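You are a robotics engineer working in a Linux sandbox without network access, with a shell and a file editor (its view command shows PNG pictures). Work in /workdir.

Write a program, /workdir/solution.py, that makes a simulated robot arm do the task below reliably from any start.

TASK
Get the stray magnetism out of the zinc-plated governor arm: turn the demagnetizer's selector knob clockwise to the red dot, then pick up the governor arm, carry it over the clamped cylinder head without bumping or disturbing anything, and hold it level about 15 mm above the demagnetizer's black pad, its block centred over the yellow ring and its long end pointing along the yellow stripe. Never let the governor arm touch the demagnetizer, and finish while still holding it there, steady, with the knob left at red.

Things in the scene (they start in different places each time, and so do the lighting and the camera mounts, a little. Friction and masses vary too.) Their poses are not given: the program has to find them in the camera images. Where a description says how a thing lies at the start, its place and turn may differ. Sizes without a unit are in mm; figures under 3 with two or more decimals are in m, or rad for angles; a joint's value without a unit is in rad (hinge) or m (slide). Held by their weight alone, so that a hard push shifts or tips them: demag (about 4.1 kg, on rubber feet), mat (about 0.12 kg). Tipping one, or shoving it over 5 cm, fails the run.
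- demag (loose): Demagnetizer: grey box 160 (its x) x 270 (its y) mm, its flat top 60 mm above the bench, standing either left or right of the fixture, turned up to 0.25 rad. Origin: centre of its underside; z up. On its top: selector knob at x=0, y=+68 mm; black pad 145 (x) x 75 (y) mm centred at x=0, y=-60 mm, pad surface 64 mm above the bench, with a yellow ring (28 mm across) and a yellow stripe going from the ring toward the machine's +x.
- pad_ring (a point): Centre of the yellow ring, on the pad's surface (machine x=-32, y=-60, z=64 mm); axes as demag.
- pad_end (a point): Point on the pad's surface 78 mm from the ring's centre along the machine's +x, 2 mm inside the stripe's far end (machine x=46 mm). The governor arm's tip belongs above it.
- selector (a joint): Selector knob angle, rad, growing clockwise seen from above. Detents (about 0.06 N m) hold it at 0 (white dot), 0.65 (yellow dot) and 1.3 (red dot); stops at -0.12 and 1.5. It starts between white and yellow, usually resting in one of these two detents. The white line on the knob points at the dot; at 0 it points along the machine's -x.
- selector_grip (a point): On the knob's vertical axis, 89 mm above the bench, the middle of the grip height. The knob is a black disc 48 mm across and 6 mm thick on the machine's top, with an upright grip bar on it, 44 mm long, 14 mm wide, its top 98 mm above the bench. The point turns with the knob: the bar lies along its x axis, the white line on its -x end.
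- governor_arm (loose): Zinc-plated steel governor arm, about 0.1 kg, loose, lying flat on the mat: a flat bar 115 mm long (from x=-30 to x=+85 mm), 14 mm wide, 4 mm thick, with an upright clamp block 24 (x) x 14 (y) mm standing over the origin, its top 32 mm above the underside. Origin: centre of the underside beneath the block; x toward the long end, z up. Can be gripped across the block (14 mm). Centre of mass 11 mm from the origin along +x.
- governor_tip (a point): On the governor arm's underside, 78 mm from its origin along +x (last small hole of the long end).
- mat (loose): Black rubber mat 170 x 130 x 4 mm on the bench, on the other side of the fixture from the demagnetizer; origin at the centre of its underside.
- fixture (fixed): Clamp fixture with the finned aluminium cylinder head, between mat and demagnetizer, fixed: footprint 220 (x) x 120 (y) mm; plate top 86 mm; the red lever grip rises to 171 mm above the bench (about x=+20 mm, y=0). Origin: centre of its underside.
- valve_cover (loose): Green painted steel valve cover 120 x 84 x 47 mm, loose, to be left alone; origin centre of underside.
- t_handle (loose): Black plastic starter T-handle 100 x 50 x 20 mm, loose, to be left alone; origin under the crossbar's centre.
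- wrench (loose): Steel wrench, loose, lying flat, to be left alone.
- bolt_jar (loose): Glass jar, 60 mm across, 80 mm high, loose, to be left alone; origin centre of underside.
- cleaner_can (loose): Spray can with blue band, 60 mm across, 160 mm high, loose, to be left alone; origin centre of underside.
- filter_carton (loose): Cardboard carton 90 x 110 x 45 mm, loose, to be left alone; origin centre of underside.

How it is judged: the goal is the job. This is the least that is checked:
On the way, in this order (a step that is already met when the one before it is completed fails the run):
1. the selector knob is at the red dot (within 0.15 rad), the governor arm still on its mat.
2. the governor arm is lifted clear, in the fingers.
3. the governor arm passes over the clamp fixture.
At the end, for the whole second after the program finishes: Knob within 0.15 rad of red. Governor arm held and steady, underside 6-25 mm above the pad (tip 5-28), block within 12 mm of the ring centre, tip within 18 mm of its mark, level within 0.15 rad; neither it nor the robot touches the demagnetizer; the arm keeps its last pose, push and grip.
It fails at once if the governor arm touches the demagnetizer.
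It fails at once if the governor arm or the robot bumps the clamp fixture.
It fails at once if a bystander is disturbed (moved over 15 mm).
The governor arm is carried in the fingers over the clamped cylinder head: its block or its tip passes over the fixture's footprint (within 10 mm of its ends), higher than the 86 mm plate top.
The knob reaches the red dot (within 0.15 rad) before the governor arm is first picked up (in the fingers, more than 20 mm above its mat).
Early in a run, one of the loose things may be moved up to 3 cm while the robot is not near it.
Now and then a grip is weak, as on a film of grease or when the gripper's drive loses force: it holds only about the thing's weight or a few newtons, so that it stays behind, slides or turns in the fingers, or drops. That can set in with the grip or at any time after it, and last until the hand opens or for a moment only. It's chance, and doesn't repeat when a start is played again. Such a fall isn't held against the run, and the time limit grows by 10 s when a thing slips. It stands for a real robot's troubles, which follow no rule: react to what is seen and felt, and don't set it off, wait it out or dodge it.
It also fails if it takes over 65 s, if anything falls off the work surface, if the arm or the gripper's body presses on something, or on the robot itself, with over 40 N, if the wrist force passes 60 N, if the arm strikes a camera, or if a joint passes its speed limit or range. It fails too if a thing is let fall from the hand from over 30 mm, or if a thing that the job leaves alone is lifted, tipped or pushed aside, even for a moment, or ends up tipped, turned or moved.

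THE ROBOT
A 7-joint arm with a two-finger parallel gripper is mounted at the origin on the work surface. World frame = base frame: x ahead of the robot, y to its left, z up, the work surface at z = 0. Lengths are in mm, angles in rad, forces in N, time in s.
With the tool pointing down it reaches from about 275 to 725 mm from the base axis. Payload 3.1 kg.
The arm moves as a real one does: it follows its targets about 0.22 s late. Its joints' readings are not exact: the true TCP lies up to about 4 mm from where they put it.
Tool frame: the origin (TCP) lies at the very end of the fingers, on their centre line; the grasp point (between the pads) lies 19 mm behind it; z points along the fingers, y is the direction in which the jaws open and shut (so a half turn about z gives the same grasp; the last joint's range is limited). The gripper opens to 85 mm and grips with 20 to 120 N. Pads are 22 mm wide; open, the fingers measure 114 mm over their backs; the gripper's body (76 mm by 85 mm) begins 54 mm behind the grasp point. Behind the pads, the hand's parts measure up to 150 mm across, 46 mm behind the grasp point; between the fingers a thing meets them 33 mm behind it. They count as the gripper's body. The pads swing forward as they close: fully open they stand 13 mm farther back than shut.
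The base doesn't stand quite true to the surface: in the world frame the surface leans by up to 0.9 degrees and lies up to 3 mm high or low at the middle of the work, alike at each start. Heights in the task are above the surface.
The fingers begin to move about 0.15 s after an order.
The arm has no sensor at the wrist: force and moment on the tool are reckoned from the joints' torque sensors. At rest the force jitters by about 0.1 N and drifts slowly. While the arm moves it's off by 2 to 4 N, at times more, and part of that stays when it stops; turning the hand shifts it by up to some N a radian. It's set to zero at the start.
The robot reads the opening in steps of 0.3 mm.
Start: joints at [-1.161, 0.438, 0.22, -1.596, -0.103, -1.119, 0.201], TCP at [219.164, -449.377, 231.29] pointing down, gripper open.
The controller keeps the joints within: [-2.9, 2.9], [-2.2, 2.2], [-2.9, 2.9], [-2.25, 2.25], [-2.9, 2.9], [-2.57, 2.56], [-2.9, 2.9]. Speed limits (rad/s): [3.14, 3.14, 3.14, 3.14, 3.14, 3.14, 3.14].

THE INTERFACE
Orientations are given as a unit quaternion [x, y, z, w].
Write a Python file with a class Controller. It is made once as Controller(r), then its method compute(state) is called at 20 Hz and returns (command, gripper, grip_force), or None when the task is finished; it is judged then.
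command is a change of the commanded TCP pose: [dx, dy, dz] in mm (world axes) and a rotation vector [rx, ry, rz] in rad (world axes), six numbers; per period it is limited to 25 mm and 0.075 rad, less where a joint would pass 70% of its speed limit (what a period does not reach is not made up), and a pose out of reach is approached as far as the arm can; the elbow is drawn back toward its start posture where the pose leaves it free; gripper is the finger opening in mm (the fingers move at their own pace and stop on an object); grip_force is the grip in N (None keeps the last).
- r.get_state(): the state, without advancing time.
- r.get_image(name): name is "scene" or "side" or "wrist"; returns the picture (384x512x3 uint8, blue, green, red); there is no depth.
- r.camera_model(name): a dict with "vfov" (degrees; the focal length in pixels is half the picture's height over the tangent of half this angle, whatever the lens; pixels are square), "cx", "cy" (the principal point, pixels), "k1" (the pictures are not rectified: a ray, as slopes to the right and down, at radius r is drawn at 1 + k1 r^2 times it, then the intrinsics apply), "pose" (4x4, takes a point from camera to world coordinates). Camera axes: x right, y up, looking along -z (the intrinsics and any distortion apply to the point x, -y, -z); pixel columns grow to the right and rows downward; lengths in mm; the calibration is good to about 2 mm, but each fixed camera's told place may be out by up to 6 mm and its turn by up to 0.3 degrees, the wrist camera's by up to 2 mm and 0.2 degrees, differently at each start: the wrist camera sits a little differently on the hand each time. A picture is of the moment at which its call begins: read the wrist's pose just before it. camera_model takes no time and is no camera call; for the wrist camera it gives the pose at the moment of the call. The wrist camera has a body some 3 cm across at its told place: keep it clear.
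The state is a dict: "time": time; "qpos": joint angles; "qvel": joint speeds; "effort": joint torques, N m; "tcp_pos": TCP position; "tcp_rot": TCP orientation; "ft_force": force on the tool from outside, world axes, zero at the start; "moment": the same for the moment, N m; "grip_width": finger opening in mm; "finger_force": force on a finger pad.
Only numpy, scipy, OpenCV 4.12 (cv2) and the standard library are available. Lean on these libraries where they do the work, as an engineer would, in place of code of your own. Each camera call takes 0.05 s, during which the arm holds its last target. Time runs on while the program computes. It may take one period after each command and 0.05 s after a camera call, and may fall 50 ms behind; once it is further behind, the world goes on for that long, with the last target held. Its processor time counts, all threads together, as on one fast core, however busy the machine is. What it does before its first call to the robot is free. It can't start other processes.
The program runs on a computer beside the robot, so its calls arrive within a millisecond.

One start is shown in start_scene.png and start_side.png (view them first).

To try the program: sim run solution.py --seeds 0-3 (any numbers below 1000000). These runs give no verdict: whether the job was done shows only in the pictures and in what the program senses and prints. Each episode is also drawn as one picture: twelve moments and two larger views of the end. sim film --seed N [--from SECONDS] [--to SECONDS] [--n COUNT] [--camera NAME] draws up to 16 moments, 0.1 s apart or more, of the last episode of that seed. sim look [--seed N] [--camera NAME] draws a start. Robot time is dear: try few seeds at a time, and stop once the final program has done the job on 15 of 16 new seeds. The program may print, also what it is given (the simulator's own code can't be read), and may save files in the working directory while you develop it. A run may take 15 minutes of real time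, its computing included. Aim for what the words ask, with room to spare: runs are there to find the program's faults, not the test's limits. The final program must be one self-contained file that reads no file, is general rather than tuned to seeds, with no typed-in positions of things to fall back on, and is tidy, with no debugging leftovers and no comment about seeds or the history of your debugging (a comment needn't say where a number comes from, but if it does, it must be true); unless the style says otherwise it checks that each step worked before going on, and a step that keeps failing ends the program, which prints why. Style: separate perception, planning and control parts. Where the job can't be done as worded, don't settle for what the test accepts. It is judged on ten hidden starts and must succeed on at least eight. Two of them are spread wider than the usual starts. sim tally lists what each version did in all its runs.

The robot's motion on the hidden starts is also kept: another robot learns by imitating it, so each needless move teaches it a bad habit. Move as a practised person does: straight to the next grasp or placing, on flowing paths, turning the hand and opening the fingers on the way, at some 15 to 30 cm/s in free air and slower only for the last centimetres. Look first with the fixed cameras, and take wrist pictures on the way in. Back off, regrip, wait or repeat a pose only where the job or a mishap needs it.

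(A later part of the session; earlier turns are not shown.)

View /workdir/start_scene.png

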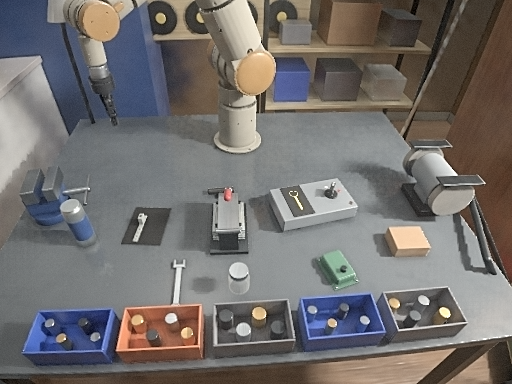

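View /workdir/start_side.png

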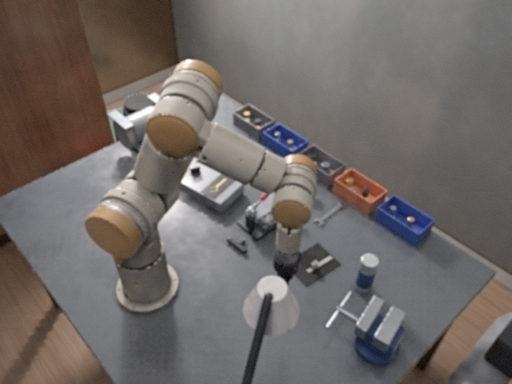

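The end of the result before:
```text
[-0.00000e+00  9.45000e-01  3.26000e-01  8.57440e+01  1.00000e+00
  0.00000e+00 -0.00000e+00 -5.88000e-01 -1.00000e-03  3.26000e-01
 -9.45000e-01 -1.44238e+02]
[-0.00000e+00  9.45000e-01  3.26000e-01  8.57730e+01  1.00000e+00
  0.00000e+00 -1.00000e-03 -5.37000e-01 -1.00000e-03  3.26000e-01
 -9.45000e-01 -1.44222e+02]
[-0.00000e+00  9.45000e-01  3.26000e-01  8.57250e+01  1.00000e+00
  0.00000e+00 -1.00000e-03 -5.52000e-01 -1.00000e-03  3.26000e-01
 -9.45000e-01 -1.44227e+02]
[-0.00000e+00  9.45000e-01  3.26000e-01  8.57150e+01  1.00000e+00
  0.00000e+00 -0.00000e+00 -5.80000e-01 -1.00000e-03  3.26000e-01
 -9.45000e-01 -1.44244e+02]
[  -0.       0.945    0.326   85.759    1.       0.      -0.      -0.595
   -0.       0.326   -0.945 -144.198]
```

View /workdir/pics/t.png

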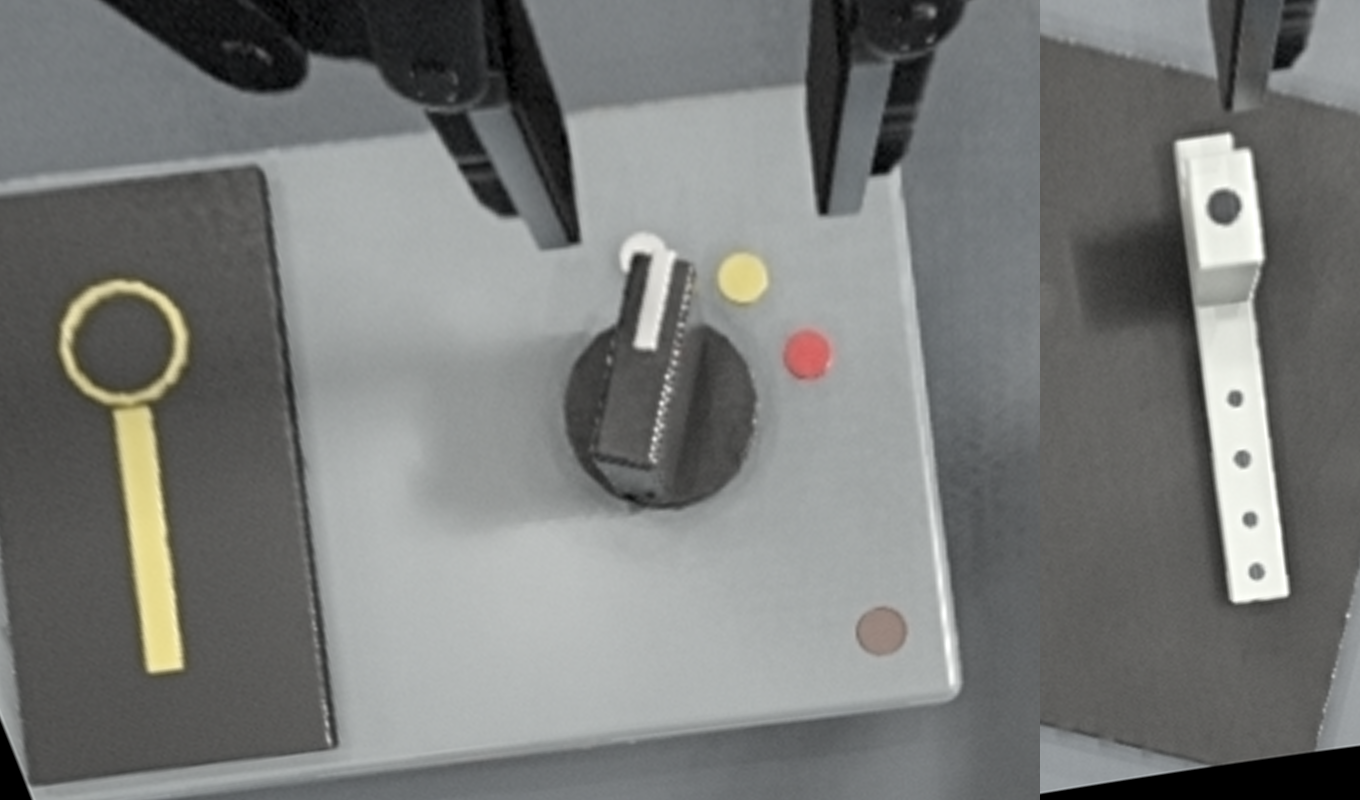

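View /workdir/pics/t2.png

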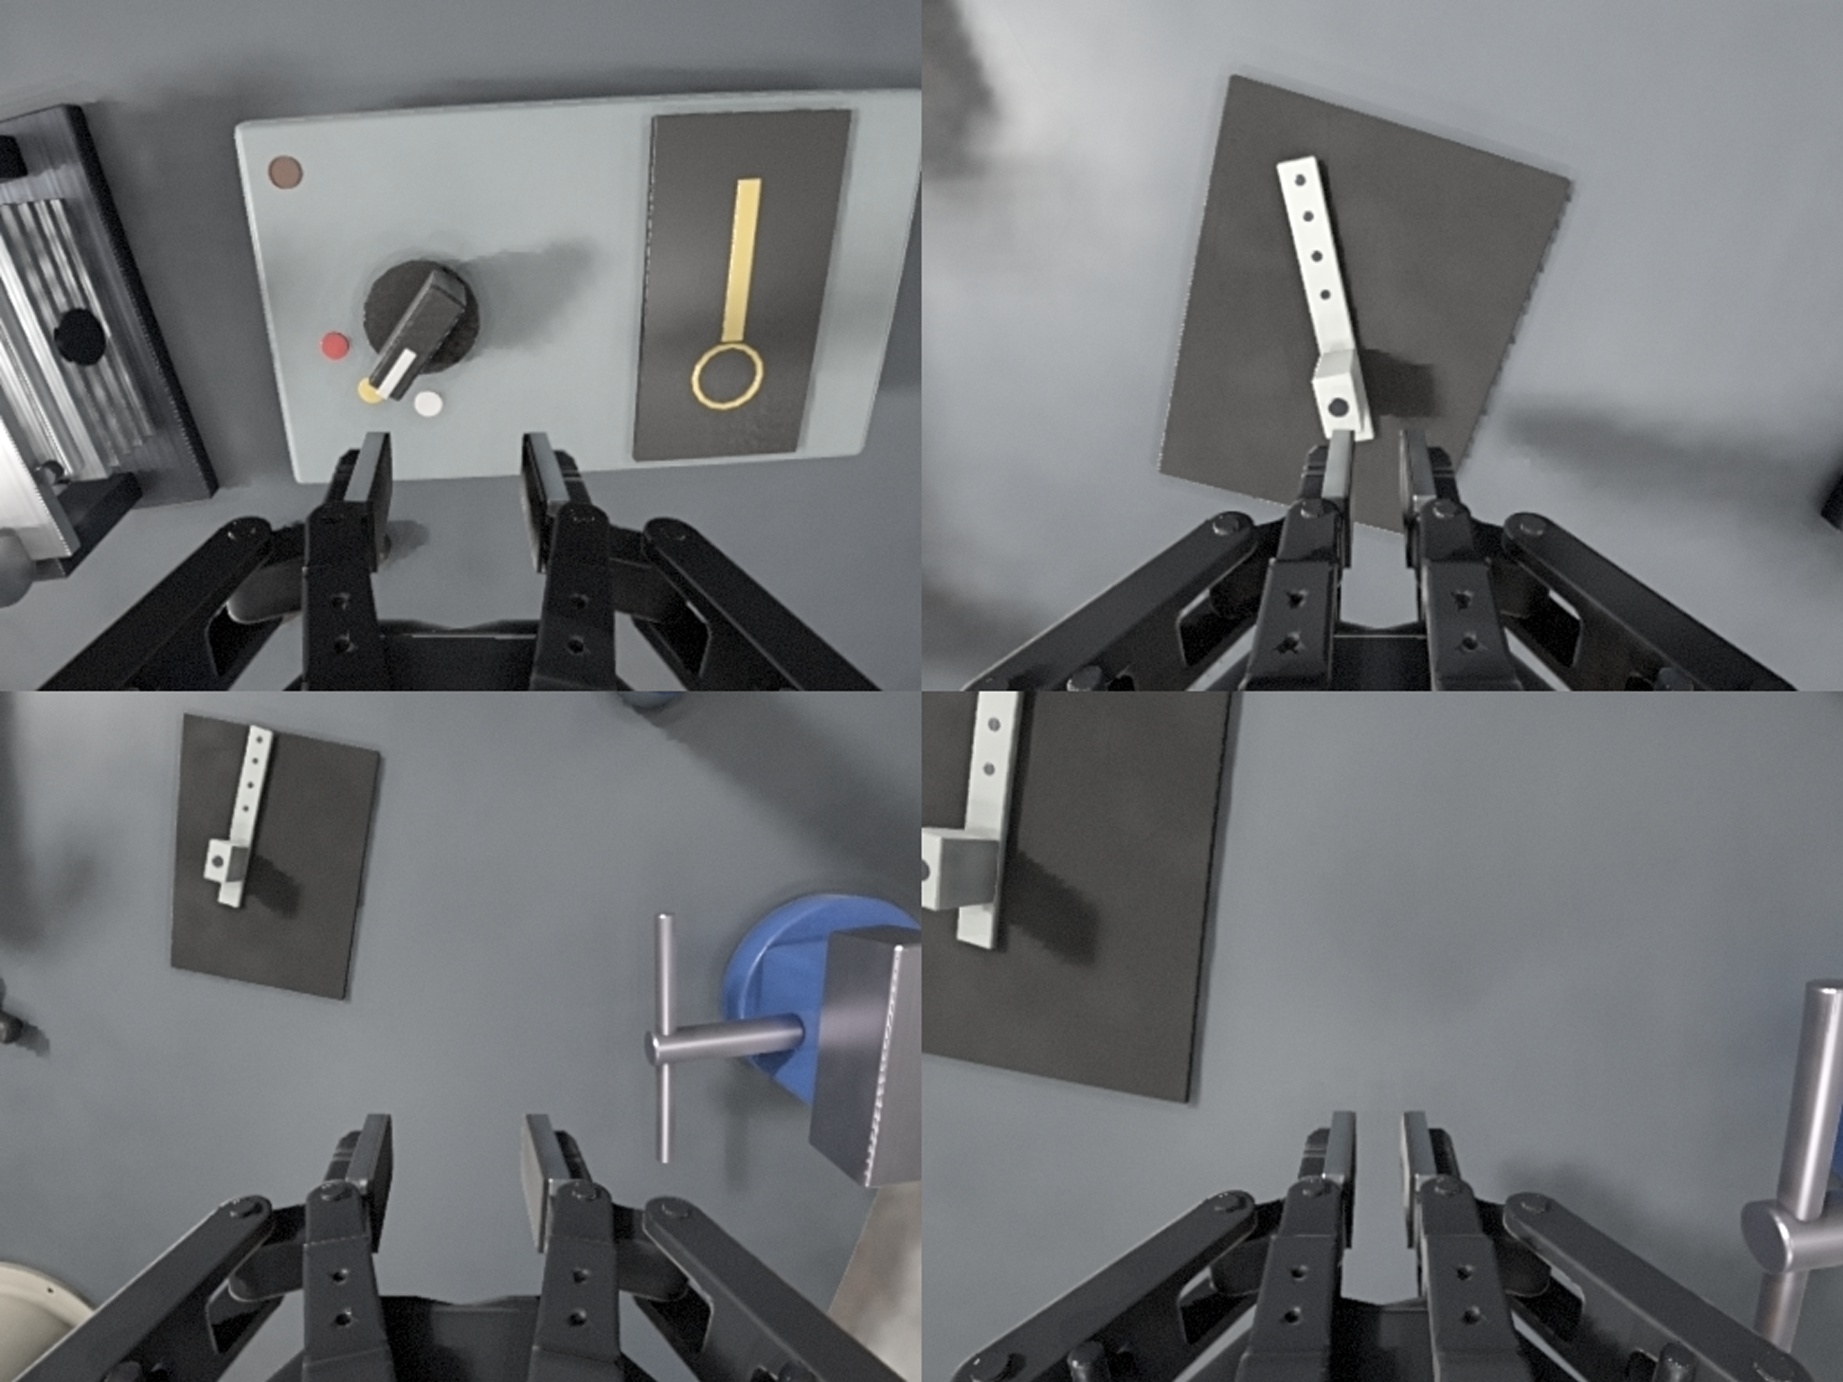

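```bash
cd /workdir; cat > p1.py <<'E'
"""Turn the demagnetizer's knob to red, then hold the governor arm over its pad.

Lengths are in mm, angles in rad. A pose is (x, y, z, yaw, pitch, roll). The
hand's pose is that of the TCP, with all angles zero when the fingers point
down and the jaws shut along y; the wrist camera then sits on its +x side.
"""
from collections import namedtuple

import cv2
import numpy as np
from scipy.ndimage import gaussian_filter1d
from scipy.optimize import least_squares
from scipy.spatial.transform import Rotation

cv2.setNumThreads(1)


class Failure(Exception):
    """A step that cannot be completed; the message says why."""


# ------------------------------------------------------------------ geometry

X, Y, Z, YAW, PITCH, ROLL = range(6)


def pose(x=0.0, y=0.0, z=0.0, yaw=0.0, pitch=0.0, roll=0.0):
    return np.array([x, y, z, yaw, pitch, roll], float)


def wrap(angle):
    return (angle + np.pi) % (2 * np.pi) - np.pi


def rotation(p):
    return Rotation.from_euler("ZYX", p[3:])


def to_world(p, points):
    return np.asarray(points, float) @ rotation(p).as_matrix().T + p[:3]


def compose(a, b):
    return np.r_[to_world(a, b[:3]), (rotation(a) * rotation(b)).as_euler("ZYX")]


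def invert(p):
    back = rotation(p).inv()
    return np.r_[-back.apply(p[:3]), back.as_euler("ZYX")]


def box(xs, ys, zs):
    return np.array([(x, y, z) for x in xs for y in ys for z in zs], float)


def disc(x, y, radius, zs, sides=16):
    angles = np.arange(sides) * 2 * np.pi / sides
    return np.array([(x + radius * np.cos(a), y + radius * np.sin(a), z)
                     for a in angles for z in zs])


# ------------------------------------------------- the things, in their own axes

# A convex piece of a thing: its corners, whether it is brighter or darker than
# what surrounds it, and the convex solids that may hide its outline.
Piece = namedtuple("Piece", "corners shade hidden_by", defaults=[()])
BRIGHT, DARK = 1, -1

DEMAG_TOP, PAD_TOP, MAT_TOP, LEVER_TOP = 60.0, 64.0, 4.0, 171.0
RING = pose(-32, -60, PAD_TOP)
KNOB_AXIS = pose(0, 68, 0)
RED = 1.3

PAD = [Piece(box((-72.5, 72.5), (-97.5, -22.5), (DEMAG_TOP, PAD_TOP)), DARK),
       Piece(box((-16, 48), (-64.5, -55.5), (PAD_TOP,)), BRIGHT, [disc(-32, -60, 18, (PAD_TOP,))]),
       Piece(disc(-32, -60, 15.7, (PAD_TOP,)), BRIGHT),
       Piece(disc(-32, -60, 12.3, (PAD_TOP,)), DARK)]
KNOB_DISC = disc(0, 0, 24, (DEMAG_TOP, 66), 24)
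KNOB_BAR = box((-22, 22), (-7, 7), (66, 98))
KNOB = [Piece(KNOB_DISC, DARK, [KNOB_BAR]),
        Piece(KNOB_BAR, DARK, [KNOB_DISC]),
        Piece(box((-21.5, -3), (-2, 2), (98,)), BRIGHT)]
DEMAG = PAD + [Piece(KNOB_DISC + KNOB_AXIS[:3], DARK, [disc(0, 68, 23, (98,))])]
MAT = [Piece(box((-85, 85), (-65, 65), (0, MAT_TOP)), DARK)]

BAR = box((-30, 85), (-7, 7), (0, 4))
BLOCK = box((-12, 12), (-7, 7), (4, 32))
GOVERNOR_OUTLINE = [Piece(BAR, BRIGHT, [BLOCK]), Piece(BLOCK, BRIGHT, [BAR])]
GOVERNOR_HOLES = [Piece(disc(x, 0, 2, (4,), 8), DARK, [BLOCK]) for x in (35, 50, 65, 78)]
GOVERNOR_HOLES.append(Piece(disc(0, 0, 3.5, (32,), 12), DARK))
GOVERNOR = GOVERNOR_OUTLINE + GOVERNOR_HOLES


def hand_solids(opening):
    """Boxes, in the hand's axes, around what the wrist camera sees of the gripper."""
    inner = opening / 2 - 1
    fingers = [box((-13, 13), (s * inner, s * (inner + 18)), (-2, 45)) for s in (-1, 1)]
    links = [box((-20, 20), (s * inner, s * 75), (32, 90)) for s in (-1, 1)]
    return fingers + links + [box((-38, 20), (-45, 45), (60, 90))]


# ---------------------------------------------------------------- perception

class View:
    """One picture with its camera; `blockers` are solids known to stand in the way."""

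    def __init__(self, image, camera, blockers=()):
        self.image = image
        self.grey = cv2.cvtColor(image, cv2.COLOR_BGR2GRAY).astype(np.float32)
        matrix = np.asarray(camera["pose"], float)
        self.axes, self.eye = matrix[:3, :3] * [1, -1, -1], matrix[:3, 3]
        self.focal = image.shape[0] / 2 / np.tan(np.radians(camera["vfov"]) / 2)
        self.centre = np.array([camera["cx"], camera["cy"]])
        self.k1 = camera["k1"]
        self.blockers = list(blockers)

    def slopes(self, points):
        local = (points - self.eye) @ self.axes
        return local[..., :2] / np.maximum(local[..., 2:], 1.0)

    def pixels(self, points):
        slopes = self.slopes(points)
        r2 = np.minimum(slopes[..., :1] ** 2 + slopes[..., 1:] ** 2, 2.0)
        return self.centre + self.focal * slopes * (1 + self.k1 * r2)

    def on_plane(self, points, z):
        """Where the sight lines through the points meet the height z."""
        rays = points - self.eye
        return self.eye[:2] + rays[..., :2] * (z - self.eye[2]) / rays[..., 2:]

    def sample(self, pixels, source=None):
        return cv2.remap(self.grey if source is None else source, pixels.astype(np.float32),
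                         None, cv2.INTER_LINEAR, borderMode=cv2.BORDER_REPLICATE)

    def plan_view(self, z, low, high, step, source=None):
        """The picture redrawn on the height z; rows run along x and columns along y."""
        x, y = np.meshgrid(np.arange(low[0], high[0], step), np.arange(low[1], high[1], step),
                           indexing="ij")
        return self.sample(self.pixels(np.dstack([x, y, np.full_like(x, z)])), source)

    def covered(self, points, solids):
        """Which points lie within the silhouette of one of the convex solids."""
        spots = self.slopes(points)
        covered = np.zeros(len(points), bool)
        for solid in solids:
            hull = cv2.convexHull(self.slopes(solid).astype(np.float32))[:, 0]
            side = np.roll(hull, -1, axis=0) - hull
            reach = spots[:, None] - hull
            covered |= (side[:, 0] * reach[..., 1] >= side[:, 1] * reach[..., 0]).all(axis=1)
        return covered

    def shows(self, points):
        pixels = self.pixels(points)
        inside = ((pixels > 5) & (pixels < np.array(self.grey.shape[::-1]) - 6)).all(axis=1)
        return inside & ~self.covered(points, self.blockers)


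def outline(view, model, at, spacing):
    """Points along a model's edges as the view would see them at the pose `at`.

    Returns the points and, beside each, one a little further along its edge,
    both in the model's axes. Edges run so that their bright side is the same.
    """
    turn = rotation(at).as_matrix().T
    points, ahead = [], []
    for piece in model:
        flat = view.slopes(piece.corners @ turn + at[:3]).astype(np.float32)
        starts = piece.corners[cv2.convexHull(flat, returnPoints=False)[::piece.shade, 0]]
        sides = np.roll(starts, -1, axis=0) - starts
        counts = np.maximum(np.linalg.norm(sides, axis=1) // spacing, 1).astype(int)
        side = np.repeat(np.arange(len(counts)), counts)
        share = np.concatenate([(np.arange(n) + 0.5) / n for n in counts])
        spots = starts[side] + share[:, None] * sides[side]
        seen = ~view.covered(spots @ turn + at[:3], [s @ turn + at[:3] for s in piece.hidden_by])
        points.append(spots[seen])
        ahead.append((spots + 0.01 * sides[side])[seen])
    return np.vstack(points), np.vstack(ahead)


def bright_side(points, ahead):
    """Unit normals of edges in a 2-D drawing, toward their bright side."""
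    along = ahead - points
    along /= np.linalg.norm(along, axis=1, keepdims=True) + 1e-12
    return np.c_[-along[:, 1], along[:, 0]]


def search(view, model, guess, reach, yaws, step):
    """Slide and turn a model's edges over a plan view; returns the best pose and its score."""
    z = np.median(to_world(guess, model[0].corners)[:, 2])
    stencils = []
    for yaw in yaws:
        at = np.r_[guess[:3], yaw, guess[4:]]
        points, ahead = (view.on_plane(to_world(at, p), z) - guess[:2]
                         for p in outline(view, model, at, 1.5 * step))
        stencils.append((np.rint(points / step).astype(int), -bright_side(points, ahead)))
    cells = np.vstack([cell for cell, _ in stencils])
    first, size = cells.min(axis=0), np.ptp(cells, axis=0) + 1
    low = guess[:2] - reach + first * step
    plan = view.plan_view(z, low, low + 2 * np.asarray(reach) + size * step, step)
    plan = cv2.GaussianBlur(np.log(plan + 20), (0, 0), 0.8)
    slope = np.dstack([cv2.Sobel(plan, -1, 0, 1), cv2.Sobel(plan, -1, 1, 0)])
    slope /= np.linalg.norm(slope, axis=2, keepdims=True) + 0.4
    best, best_score = guess, -1.0
    for yaw, (cell, normals) in zip(yaws, stencils):
        template = np.zeros((*size, 2), np.float32)
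        np.add.at(template, tuple((cell - first).T), normals / len(cell))
        _, score, _, (col, row) = cv2.minMaxLoc(cv2.matchTemplate(slope, template, cv2.TM_CCORR))
        if score > best_score:
            xy = guess[:2] - reach + step * np.array([row, col])
            best, best_score = np.r_[xy, guess[Z], yaw, guess[4:]], score
    return best, best_score


def edge_offsets(view, pixels, normals, reach):
    """Distance along each normal to the best dark-to-bright edge, and whether there is one."""
    steps = np.arange(-reach - 1, reach + 1.01, 0.5)
    profile = view.sample(pixels[:, None] + steps[:, None] * normals[:, None])
    rise = gaussian_filter1d(profile, 1.2, axis=1, order=1) * 2
    peak = np.argmax((rise * np.exp(-0.5 * (steps / reach) ** 2))[:, 1:-1], axis=1) + 1
    before, top, after = (rise[np.arange(len(peak)), peak + i] for i in (-1, 0, 1))
    shift = 0.5 * (before - after) / np.minimum(before - 2 * top + after, -1e-3)
    return steps[peak] + 0.5 * np.clip(shift, -1, 1), (top > 5) & (np.abs(shift) <= 1)


def fit(view, model, guess, spread, reaches=(5, 2), spacing=4.0):
    """Fit a model's edges to the picture, near a guess with the given standard deviations.

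    Returns the pose and the share of the visible edge points that agree with it.
    """
    spread = np.asarray(spread, float)
    free = spread > 0
    points, ahead = outline(view, model, guess, spacing)
    visible = view.shows(to_world(guess, points))
    if visible.mean() < 0.5:
        return guess, 0.0
    points, ahead = points[visible], ahead[visible]

    def moved(change):
        at = guess.copy()
        at[free] += change * spread[free]
        return at

    change = np.zeros(free.sum())
    for reach in reaches:
        pixels, further = (view.pixels(to_world(moved(change), p)) for p in (points, ahead))
        normals = bright_side(pixels, further)
        offsets, found = edge_offsets(view, pixels, normals, reach)
        if found.sum() < 10:
            return guess, 0.0

        def misfit(change):
            shift = view.pixels(to_world(moved(change), points)) - pixels
            return np.r_[((shift * normals).sum(axis=1) - offsets)[found], 0.5 * change]

        result = least_squares(misfit, change, loss="soft_l1", f_scale=0.15 * reach, max_nfev=5)
        change = result.x
    return moved(change), np.sum(np.abs(result.fun[:found.sum()]) < 0.8) / len(points)


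def around(angle, reach, step):
    return angle + np.arange(-reach, reach + step / 2, step)


WORK_CENTRE, WORK_REACH = pose(500, 0), np.array([240, 540])
STANDING = (5, 5, 8, 0.1, 0, 0)
ON_BENCH = (5, 5, 0, 0.1, 0, 0)


def knob_angle(view, demag):
    """Rough selector angle: where a white line with black beside it shows on the knob's top."""
    angles = np.arange(-0.15, 1.55, 0.05)
    probes = box(np.linspace(-20, -5, 6), (-4.5, 0, 4.5), (98,))
    axis = compose(demag, KNOB_AXIS)
    spots = np.array([to_world(axis - pose(yaw=a), probes) for a in angles])
    grey = view.sample(view.pixels(spots)).reshape(len(angles), -1, 3)
    return angles[np.argmax((grey[..., 1] - grey[..., ::2].max(axis=2)).mean(axis=1))]


def find_fixture(view, demag, mat):
    """Place of the clamp fixture, from its red lever grip between demagnetizer and mat."""
    step, grip_height = 3.0, LEVER_TOP - 18
    low = np.array([WORK_CENTRE[X] - WORK_REACH[X], min(demag[Y], mat[Y]) + 100])
    high = np.array([WORK_CENTRE[X] + WORK_REACH[X], max(demag[Y], mat[Y]) - 100])
    plan = view.plan_view(grip_height, low, high, step, view.image).astype(np.float32)
    redness = cv2.blur(plan[..., 2] - plan[..., 1], (5, 15))
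    _, peak, _, (col, row) = cv2.minMaxLoc(redness)
    if peak < 25:
        raise Failure("the fixture's red lever is not to be seen")
    return pose(*(low + step * np.array([row, col])))


def survey(view):
    """Poses of the demagnetizer, mat, governor arm and fixture from the scene camera."""
    demag, _ = search(view, PAD, WORK_CENTRE, WORK_REACH, around(0, 0.6, 0.12), 4.0)
    demag, agreement = fit(view, DEMAG[:2] + DEMAG[4:], demag, ON_BENCH, (2, 1.5))
    if agreement < 0.5:
        raise Failure("the demagnetizer is not to be seen")
    far_side = WORK_CENTRE - pose(y=np.sign(demag[Y]) * WORK_REACH[Y] * 0.55)
    mat, score = search(view, MAT, far_side, WORK_REACH * [1, 0.45], around(0, 1.5, 0.1), 5.0)
    if score < 0.3:
        raise Failure("the mat is not to be seen")
    mat, _ = fit(view, MAT, mat, ON_BENCH, (3, 1.5))
    governor, _ = search(view, GOVERNOR_OUTLINE, pose(mat[X], mat[Y], MAT_TOP), 85,
                         around(0, 3.1, 0.1), 3.0)
    governor, agreement = fit(view, GOVERNOR_OUTLINE, governor, ON_BENCH, (2, 1.5))
    if agreement < 0.4:
        raise Failure("the governor arm is not to be seen on its mat")
    return demag, mat, governor, find_fixture(view, demag, mat)


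def refind(view, model, guess):
    """Pose of a standing thing in a wrist picture, even if it was shifted; None if not seen."""
    found, agreement = fit(view, model, guess, STANDING)
    if 0 < agreement < 0.8 or agreement == 0 and view.shows(guess[None, :3])[0]:
        rough, _ = search(view, model[:2], guess, 45, around(guess[YAW], 0.3, 0.1), 3.0)
        found, agreement = fit(view, model, rough, STANDING, (6, 3, 2))
    return found if agreement > 0.6 else None


def find_knob(view, demag):
    """Pose of the knob in a wrist picture; None if not seen."""
    guess = compose(demag, KNOB_AXIS) - pose(yaw=knob_angle(view, demag))
    knob, agreement = fit(view, KNOB, guess, (2, 2, 0, 0.1, 0, 0), (3, 2), 3.0)
    return knob if agreement > 0.55 else None
E
cat > t1.py <<'E'
import p1,time,pickle,glob,numpy as np,cv2
from p1 import *
np.set_printoptions(precision=2,suppress=True,linewidth=170)
of=p1.fit;os_=p1.search
def f(*a,**k):
    r=of(*a,**k);print(' f%.2f'%r[1],end='');return r
def s(*a,**k):
    r=os_(*a,**k);print(' s%.2f'%r[1],end='');return r
p1.fit=f;p1.search=s
def draw(v,im,model,at,k=2):
    for p in v.pixels(to_world(at,outline(v,model,at,4)[0])): cv2.circle(im,tuple(int(x) for x in (p+.5)*k),1,(0,255,0),-1)
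ims=[]
for fn in sorted(glob.glob('d/s*.pkl')):
    d=pickle.load(open(fn,'rb'));v=View(d['scene'],d['scene_m']);t=time.process_time()
    try: de,m,g,fx=survey(v)
    except Failure as e: print(e);continue
    print(' %.2fs'%(time.process_time()-t),de[:4],m[:4],g[:4],fx[:2],'%.2f'%knob_angle(v,de))
for fn in sorted(glob.glob('d/e0[01].pkl')):
    log,pics=pickle.load(open(fn,'rb'))
    de,m,g,fx=survey(View(pics[0][3],pics[0][2]));print()
    for tag,st,cm,im in pics[1:]:
        h=np.r_[st['tcp_pos'],(Rotation.from_quat(st['tcp_rot'])*Rotation.from_euler('x',np.pi)).as_euler('ZYX')]
        v=View(im,cm,[to_world(h,b) for b in hand_solids(st['grip_width'])]);t=time.process_time()
        if tag.startswith('knob'):
            r=refind(v,DEMAG,de);k=None
            if r is not None: de=r;k=find_knob(v,de)
            print(' %.3fs'%(time.process_time()-t),tag,h[:4],r if r is None else r[:4],k if k is None else (k[:2],k[:2]-compose(de,KNOB_AXIS)[:2],round(de[3]-k[3],3)))
        else:
            r=refind(v,GOVERNOR,g)
            if r is not None:g=r
            print(' %.3fs'%(time.process_time()-t),tag,h[:4],r if r is None else r[:4])
E
python3 t1.py
```

```text
 s0.67 f0.99 s0.66 f0.97 s0.79 f0.99 0.23s [ 404.26 -204.02    0.      0.12] [422.88 389.14   0.    -0.25] [385.55 411.81   4.     0.11] [467.    72.98] 0.35
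 s0.60 f0.94 s0.74 f1.00 s0.82 f0.99 0.22s [ 521.15 -247.29    0.     -0.04] [505.25 351.03   0.     0.02] [497.02 342.08   4.    -0.35] [578.    74.71] 0.00
 s0.66 f0.99 s0.74 f0.99 s0.83 f1.00 0.22s [ 449.42 -281.95    0.     -0.22] [470.6  310.     0.    -0.17] [455.38 310.59   4.     0.29] [512.     4.05] 0.60
 s0.65 f1.00 s0.74 f0.98 s0.79 f1.00 0.22s [ 437.78 -295.27    0.     -0.05] [466.41 290.7    0.    -0.11] [458.88 282.03   4.    -0.2 ] [509.    17.73] 0.05
 s0.67 f0.99 s0.72 f0.99 s0.83 f1.00 0.23s [479.43 289.66   0.    -0.23] [ 478.88 -284.06    0.     -0.13] [ 479.67 -263.35    4.     -0.25] [584.     7.94] 0.65
 s0.63 f0.99 s0.72 f1.00 s0.81 f1.00 0.23s [539.28 349.25   0.    -0.21] [ 523.1  -232.33    0.      0.09] [ 500.35 -228.57    4.      0.16] [587.    59.67] 0.70
 s0.57 f0.98 s0.75 f0.99 s0.85 f1.00 0.22s [453.62 236.66   0.    -0.08] [ 436.08 -370.8     0.      0.18] [ 430.45 -354.15    4.     -0.28] [482.  -66.8] 0.35
 s0.65 f1.00 s0.73 f0.99 s0.81 f0.99 0.22s [ 422.09 -284.08    0.      0.16] [392.05 319.39   0.    -0.12] [368.13 324.37   4.     0.38] [470.    25.92] 0.05
 s0.61 f0.99 s0.78 f0.98 s0.83 f1.00 0.22s [547.97 369.6    0.     0.05] [ 545.   -221.52    0.      0.09] [ 537.56 -235.63    4.     -0.34] [632.    70.48] 0.70
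 s0.56 f0.97 s0.70 f0.99 s0.81 f0.99 0.23s [530.47 234.35   0.    -0.07] [ 477.04 -352.65    0.     -0.12] [ 445.77 -332.21    4.     -0.38] [554.   -42.65] 0.00
 s0.65 f0.99 s0.74 f0.99 s0.79 f1.00 0.23s [ 492.91 -291.02    0.      0.17] [500.86 273.76   0.    -0.08] [490.4  292.47   4.    -0.44] [578.   -17.02] 0.65
 s0.64 f1.00 s0.76 f0.99 s0.86 f1.00 0.23s [529.64 262.89   0.    -0.18] [ 582.15 -335.83    0.      0.01] [ 552.09 -354.24    4.      0.18] [593.   -40.83] 0.10
 s0.66 f0.99 s0.72 f0.97 s0.84 f0.99 0.23s [ 547.42 -269.03    0.     -0.19] [515.16 297.1    0.     0.02] [485.29 294.05   4.    -0.02] [572.    28.97] 0.65
 s0.66 f1.00 s0.72 f0.96 s0.81 f1.00 0.23s [ 543.26 -177.17    0.     -0.25] [493.64 409.19   0.     0.15] [467.61 422.8    4.     0.18] [596.   114.83] 0.70
 s0.68 f0.99 s0.70 f0.97 s0.80 f1.00 0.23s [ 565.63 -278.76    0.     -0.2 ] [588.57 303.94   0.     0.21] [554.54 312.12   4.     0.33] [611.    28.24] 0.55
 s0.66 f0.99 s0.76 f0.98 s0.86 f1.00 0.23s [542.04 278.91   0.     0.24] [ 588.26 -305.23    0.     -0.08] [ 580.94 -309.44    4.      0.33] [650.   -34.23] 0.65
 s0.67 f0.99 s0.66 f0.97 s0.79 f0.99
 f0.81 f0.00 0.007s knob [ 220.3  -442.92  231.31   -1.09] [ 404.89 -202.16    5.2     0.12] None
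 f0.82 f0.78 0.012s knob [ 247.24 -397.66  231.81   -0.91] [ 406.02 -201.12    2.47    0.12] (array([ 397.9 , -132.19]), array([-0.1,  1.4]), np.float64(0.339))
 f0.90 f0.70 0.011s knob [ 287.28 -324.08  232.14   -0.62] [ 406.6  -202.38    2.22    0.12] (array([ 398.77, -133.8 ]), array([0.34, 1.08]), np.float64(0.358))
 f0.91 f0.63 0.011s knob [ 330.86 -242.73  232.52   -0.29] [ 407.52 -203.94    3.02    0.12] (array([ 399.35, -135.84]), array([0.1, 0.6]), np.float64(0.363))
 f0.96 f0.83 0.011s knob [ 366.89 -174.11  232.56   -0.02] [ 408.39 -204.61    3.21    0.12] (array([ 400.18, -136.96]), array([0.19, 0.18]), np.float64(0.378))
 f0.99 f0.73 0.011s knob [ 384.9  -141.36  232.52    0.11] [ 408.76 -205.11    3.26    0.13] (array([ 400.75, -137.41]), array([0.5 , 0.23]), np.float64(0.316))
 f0.99 f0.71 0.011s knob [ 384.91 -141.74  232.09    0.12] [ 408.76 -205.08    3.31    0.13] (array([ 400.78, -137.41]), array([0.51, 0.2 ]), np.float64(0.317))
 f0.15 s0.76 f0.98 f0.75 0.030s knob_end [ 384.95 -140.92  231.96    0.11] [ 411.73 -222.29    2.95    0.12] (array([ 403.71, -154.63]), array([0.4 , 0.18]), np.float64(0.337))
 f0.98 f0.80 0.011s knobdown [ 387.16 -139.9   220.24    0.11] [ 411.77 -222.29    3.14    0.12] (array([ 403.66, -154.41]), array([0.31, 0.4 ]), np.float64(0.323))
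 f0.98 f0.67 0.011s knobdown [ 385.55 -139.78  158.25    0.11] [ 411.91 -222.18    3.71    0.13] (array([ 403.82, -154.46]), array([0.44, 0.26]), np.float64(0.34))
 f0.89 f0.53 0.011s knobdown [ 385.05 -140.51  128.26    0.11] [ 412.04 -222.09    4.06    0.13] None
 f0.89 f0.52 0.011s knobdown [ 383.82 -140.6   126.65    0.11] [ 412.09 -222.12    4.05    0.12] None
 f0.89 f0.52 0.011s knobdown_end [ 384.42 -140.58  126.79    0.11] [ 412.02 -222.17    3.98    0.13] None
 f0.90 f0.51 0.011s knobturn [ 385.52 -140.71  126.82   -0.  ] [ 411.95 -222.21    3.96    0.13] None
 f0.81 f0.59 0.012s knobturn [ 386.65 -140.79  126.6    -0.51] [ 411.63 -222.2     3.86    0.12] (array([ 403.37, -154.3 ]), array([0.09, 0.42]), np.float64(0.354))
 f0.79 s0.41 f0.79 f0.48 0.029s knobturn [ 386.87 -140.66  126.48   -0.97] [ 411.49 -221.91    4.52    0.12] None
 f0.82 f0.54 0.011s knobturn [ 386.89 -139.03  126.05   -1.04] [ 411.8  -221.74    5.41    0.13] None
 f0.81 f0.51 0.011s knobturn_end [ 385.14 -140.19  126.35   -1.04] [ 411.79 -221.76    5.33    0.13] None
 f0.79 s0.37 f0.80 f0.49 0.028s knobup [ 381.05 -139.71  138.35   -1.04] [ 411.82 -221.72    5.37    0.13] None
 f0.85 f0.73 0.012s knobup [ 384.13 -140.39  200.28   -1.04] [ 411.48 -222.07    3.8     0.12] (array([ 403.15, -153.99]), array([-0.15,  0.57]), np.float64(0.348))
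 f0.90 f0.73 0.011s knobup [ 384.38 -140.46  230.29   -1.04] [ 411.45 -222.04    3.78    0.12] (array([ 403.16, -154.09]), array([-0.07,  0.45]), np.float64(0.344))
 f0.90 f0.77 0.012s knobup [ 386.04 -140.8   232.47   -1.04] [ 411.48 -222.11    3.66    0.12] (array([ 403.22, -154.19]), array([-0.09,  0.41]), np.float64(0.355))
 f0.90 f0.72 0.013s knobup_end [ 386.63 -140.9   232.83   -1.04] [ 411.44 -222.06    3.88    0.12] (array([ 403.05, -154.11]), array([-0.14,  0.45]), np.float64(0.349))
 f0.00 0.001s mat [ 382.71 -130.98  231.99   -1.02] None
 f0.00 0.001s mat [384.88 -51.22 232.29  -0.84] None
 f0.66 s0.80 f0.79 0.022s mat [385.52  71.99 232.18  -0.56] [390.41 407.52   3.51   0.11]
 f0.80 s0.82 f0.79 0.022s mat [385.07 205.89 233.81  -0.24] [392.66 404.12   6.18   0.12]
 f1.00 0.006s mat [383.76 322.23 233.44   0.01] [394.72 403.91   6.84   0.12]
 f1.00 0.005s mat [383.29 378.88 232.17   0.14] [395.77 404.09   8.11   0.12]
 f1.00 0.005s mat [384.56 382.25 232.16   0.15] [395.85 404.16   7.56   0.12]
 f1.00 0.005s mat_end [384.11 382.54 231.94   0.15] [395.88 403.99   8.41   0.12]
 f1.00 0.005s matdown [385.17 384.29 220.75   0.15] [395.84 404.06   8.     0.12]
 f1.00 0.006s matdown [383.16 383.49 147.75   0.15] [395.54 404.22   7.17   0.12]
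 f1.00 0.005s matdown [382.55 382.82  74.95   0.15] [395.48 404.21   7.51   0.12]
 f0.99 0.005s matdown [384.18 381.58  62.3    0.15] [395.4  404.21   7.36   0.12]
 f1.00 0.005s matdown_end [383.69 382.34  61.8    0.15] [395.41 404.23   7.35   0.12]
 f1.00 0.005s close [383.88 382.69  61.88   0.15] [395.44 404.21   7.77   0.12]
 f0.97 0.006s close [383.94 382.84  61.88   0.15] [395.5  404.18   7.94   0.12]
 f0.97 0.005s close_end [383.94 382.9   61.9    0.15] [395.49 404.18   7.87   0.12]
 s0.66 f0.99 s0.74 f0.99 s0.83 f1.00
 f0.81 f0.00 0.008s knob [ 221.95 -444.46  231.53   -1.1 ] [ 449.95 -283.4     1.25   -0.22] None
 f0.88 f0.91 0.011s knob [ 258.82 -410.23  231.57   -0.98] [ 450.34 -283.38    0.41   -0.22] (array([ 465.7 , -216.34]), array([0.59, 0.67]), np.float64(0.645))
 f0.09 s0.76 f0.92 f0.72 0.031s knob [ 315.01 -354.84  231.72   -0.77] [ 465.29 -274.66    1.32   -0.22] (array([ 479.84, -207.9 ]), array([-0.19,  0.37]), np.float64(0.731))
 f0.94 f0.64 0.012s knob [ 377.11 -294.    231.9    -0.55] [ 465.84 -276.26    2.29   -0.22] (array([ 480.65, -210.02]), array([ 0.18, -0.16]), np.float64(0.716))
 f0.95 f0.87 0.011s knob [ 427.4  -242.81  232.11   -0.37] [ 466.32 -277.41    3.3    -0.21] (array([ 481.19, -210.78]), array([0.39, 0.19]), np.float64(0.681))
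 f0.94 f0.76 0.012s knob [ 452.39 -217.45  231.79   -0.28] [ 466.49 -278.02    3.91   -0.21] (array([ 481.44, -211.33]), array([0.46, 0.25]), np.float64(0.629))
 f0.96 f0.75 0.012s knob [ 453.13 -217.31  232.     -0.27] [ 466.35 -278.07    4.     -0.21] (array([ 481.36, -211.62]), array([0.5 , 0.01]), np.float64(0.647))
 f0.94 f0.71 0.011s knob_end [ 453.19 -216.92  231.94   -0.27] [ 466.32 -278.08    4.03   -0.21] (array([ 481.33, -211.45]), array([0.53, 0.19]), np.float64(0.636))
 f0.96 f0.70 0.012s knobdown [ 455.16 -216.97  220.52   -0.28] [ 466.31 -277.93    3.71   -0.21] (array([ 481.5 , -211.38]), array([0.74, 0.1 ]), np.float64(0.627))
 f0.95 f0.49 0.012s knobdown [ 453.37 -215.77  157.88   -0.27] [ 466.64 -277.65    3.55   -0.21] None
 f0.93 f0.44 0.011s knobdown [ 453.4  -216.8   128.38   -0.28] [ 466.72 -277.4     4.37   -0.21] None
 f0.94 f0.43 0.011s knobdown [ 451.3  -216.4   126.18   -0.27] [ 466.65 -277.38    4.31   -0.21] None
 f0.94 f0.39 0.011s knobdown_end [ 452.29 -216.65  126.6    -0.27] [ 466.66 -277.41    4.31   -0.21] None
 f0.92 f0.49 0.012s knobturn [ 453.36 -216.95  126.82   -0.39] [ 466.41 -277.52    4.14   -0.22] None
 f0.81 f0.61 0.012s knobturn [ 455.05 -217.08  126.54   -0.9 ] [ 465.91 -277.49    3.81   -0.22] (array([ 481.14, -210.71]), array([0.32, 0.43]), np.float64(0.688))
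 f0.80 s0.58 f0.79 f0.76 0.030s knobturn [ 455.37 -216.87  126.42   -1.36] [ 466.08 -277.25    3.65   -0.22] (array([ 481.18, -210.24]), array([0.4 , 0.61]), np.float64(0.692))
 f0.80 f0.73 0.012s knobturn [ 455.7  -215.    125.56   -1.42] [ 466.23 -277.16    3.71   -0.22] (array([ 481.1 , -210.11]), array([0.25, 0.64]), np.float64(0.69))
 f0.79 s0.58 f0.79 f0.69 0.030s knobturn_end [ 453.51 -216.46  126.39   -1.43] [ 466.25 -277.13    3.74   -0.22] (array([ 481.18, -210.17]), array([0.36, 0.54]), np.float64(0.701))
 f0.83 f0.66 0.012s knobup [ 449.76 -215.49  138.11   -1.43] [ 466.18 -277.04    4.04   -0.22] (array([ 481.05, -210.12]), array([0.27, 0.51]), np.float64(0.701))
 f0.84 f0.71 0.013s knobup [ 452.81 -216.74  200.55   -1.43] [ 465.87 -277.33    4.25   -0.22] (array([ 480.77, -210.67]), array([0.31, 0.24]), np.float64(0.688))
 f0.92 f0.79 0.012s knobup [ 452.87 -216.64  230.31   -1.43] [ 465.75 -277.43    3.67   -0.22] (array([ 480.79, -211.02]), array([ 0.42, -0.  ]), np.float64(0.693))
 f0.93 f0.70 0.012s knobup [ 454.83 -217.34  232.89   -1.43] [ 465.68 -277.5     3.5    -0.22] (array([ 480.81, -210.97]), array([0.55, 0.11]), np.float64(0.697))
 f0.92 f0.72 0.011s knobup_end [ 454.56 -217.24  232.82   -1.43] [ 465.71 -277.5     3.49   -0.22] (array([ 480.74, -210.87]), array([0.43, 0.21]), np.float64(0.699))
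 f0.00 0.001s mat [ 450.39 -208.32  231.87   -1.4 ] None
 f0.00 0.001s mat [ 454.73 -130.19  232.34   -1.16] None
 f0.00 0.001s mat [456.7  -10.85 232.76  -0.8 ] None
 f0.97 0.007s mat [458.   118.84 234.48  -0.4 ] [459.17 303.67   2.76   0.3 ]
 f1.00 0.006s mat [458.81 231.01 234.15  -0.06] [461.64 301.76   5.03   0.3 ]
 f1.00 0.006s mat [459.31 285.08 231.75   0.1 ] [462.86 301.23   5.91   0.3 ]
 f0.97 0.006s mat [460.18 287.61 232.04   0.12] [463.   301.02   5.92   0.29]
 f1.00 0.005s mat_end [459.87 287.95 231.93   0.12] [463.07 300.95   6.9    0.3 ]
 f0.99 0.005s matdown [461.36 289.39 220.76   0.11] [463.03 301.01   6.39   0.3 ]
 f1.00 0.006s matdown [459.23 289.05 147.76   0.11] [462.75 301.38   5.24   0.3 ]
 f1.00 0.006s matdown [458.45 288.53  74.97   0.11] [462.64 301.86   5.79   0.3 ]
 f0.96 0.005s matdown [459.4  286.76  62.17   0.12] [462.49 301.96   5.83   0.3 ]
 f1.00 0.005s matdown_end [459.47 287.75  61.81   0.12] [462.56 301.97   6.27   0.3 ]
 f0.97 0.005s close [459.67 288.13  61.88   0.12] [462.54 301.94   5.84   0.3 ]
 f1.00 0.005s close [459.78 288.24  61.92   0.12] [462.54 301.94   5.97   0.3 ]
 f1.00 0.005s close_end [459.81 288.28  61.92   0.12] [462.56 301.94   6.02   0.3 ]
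```

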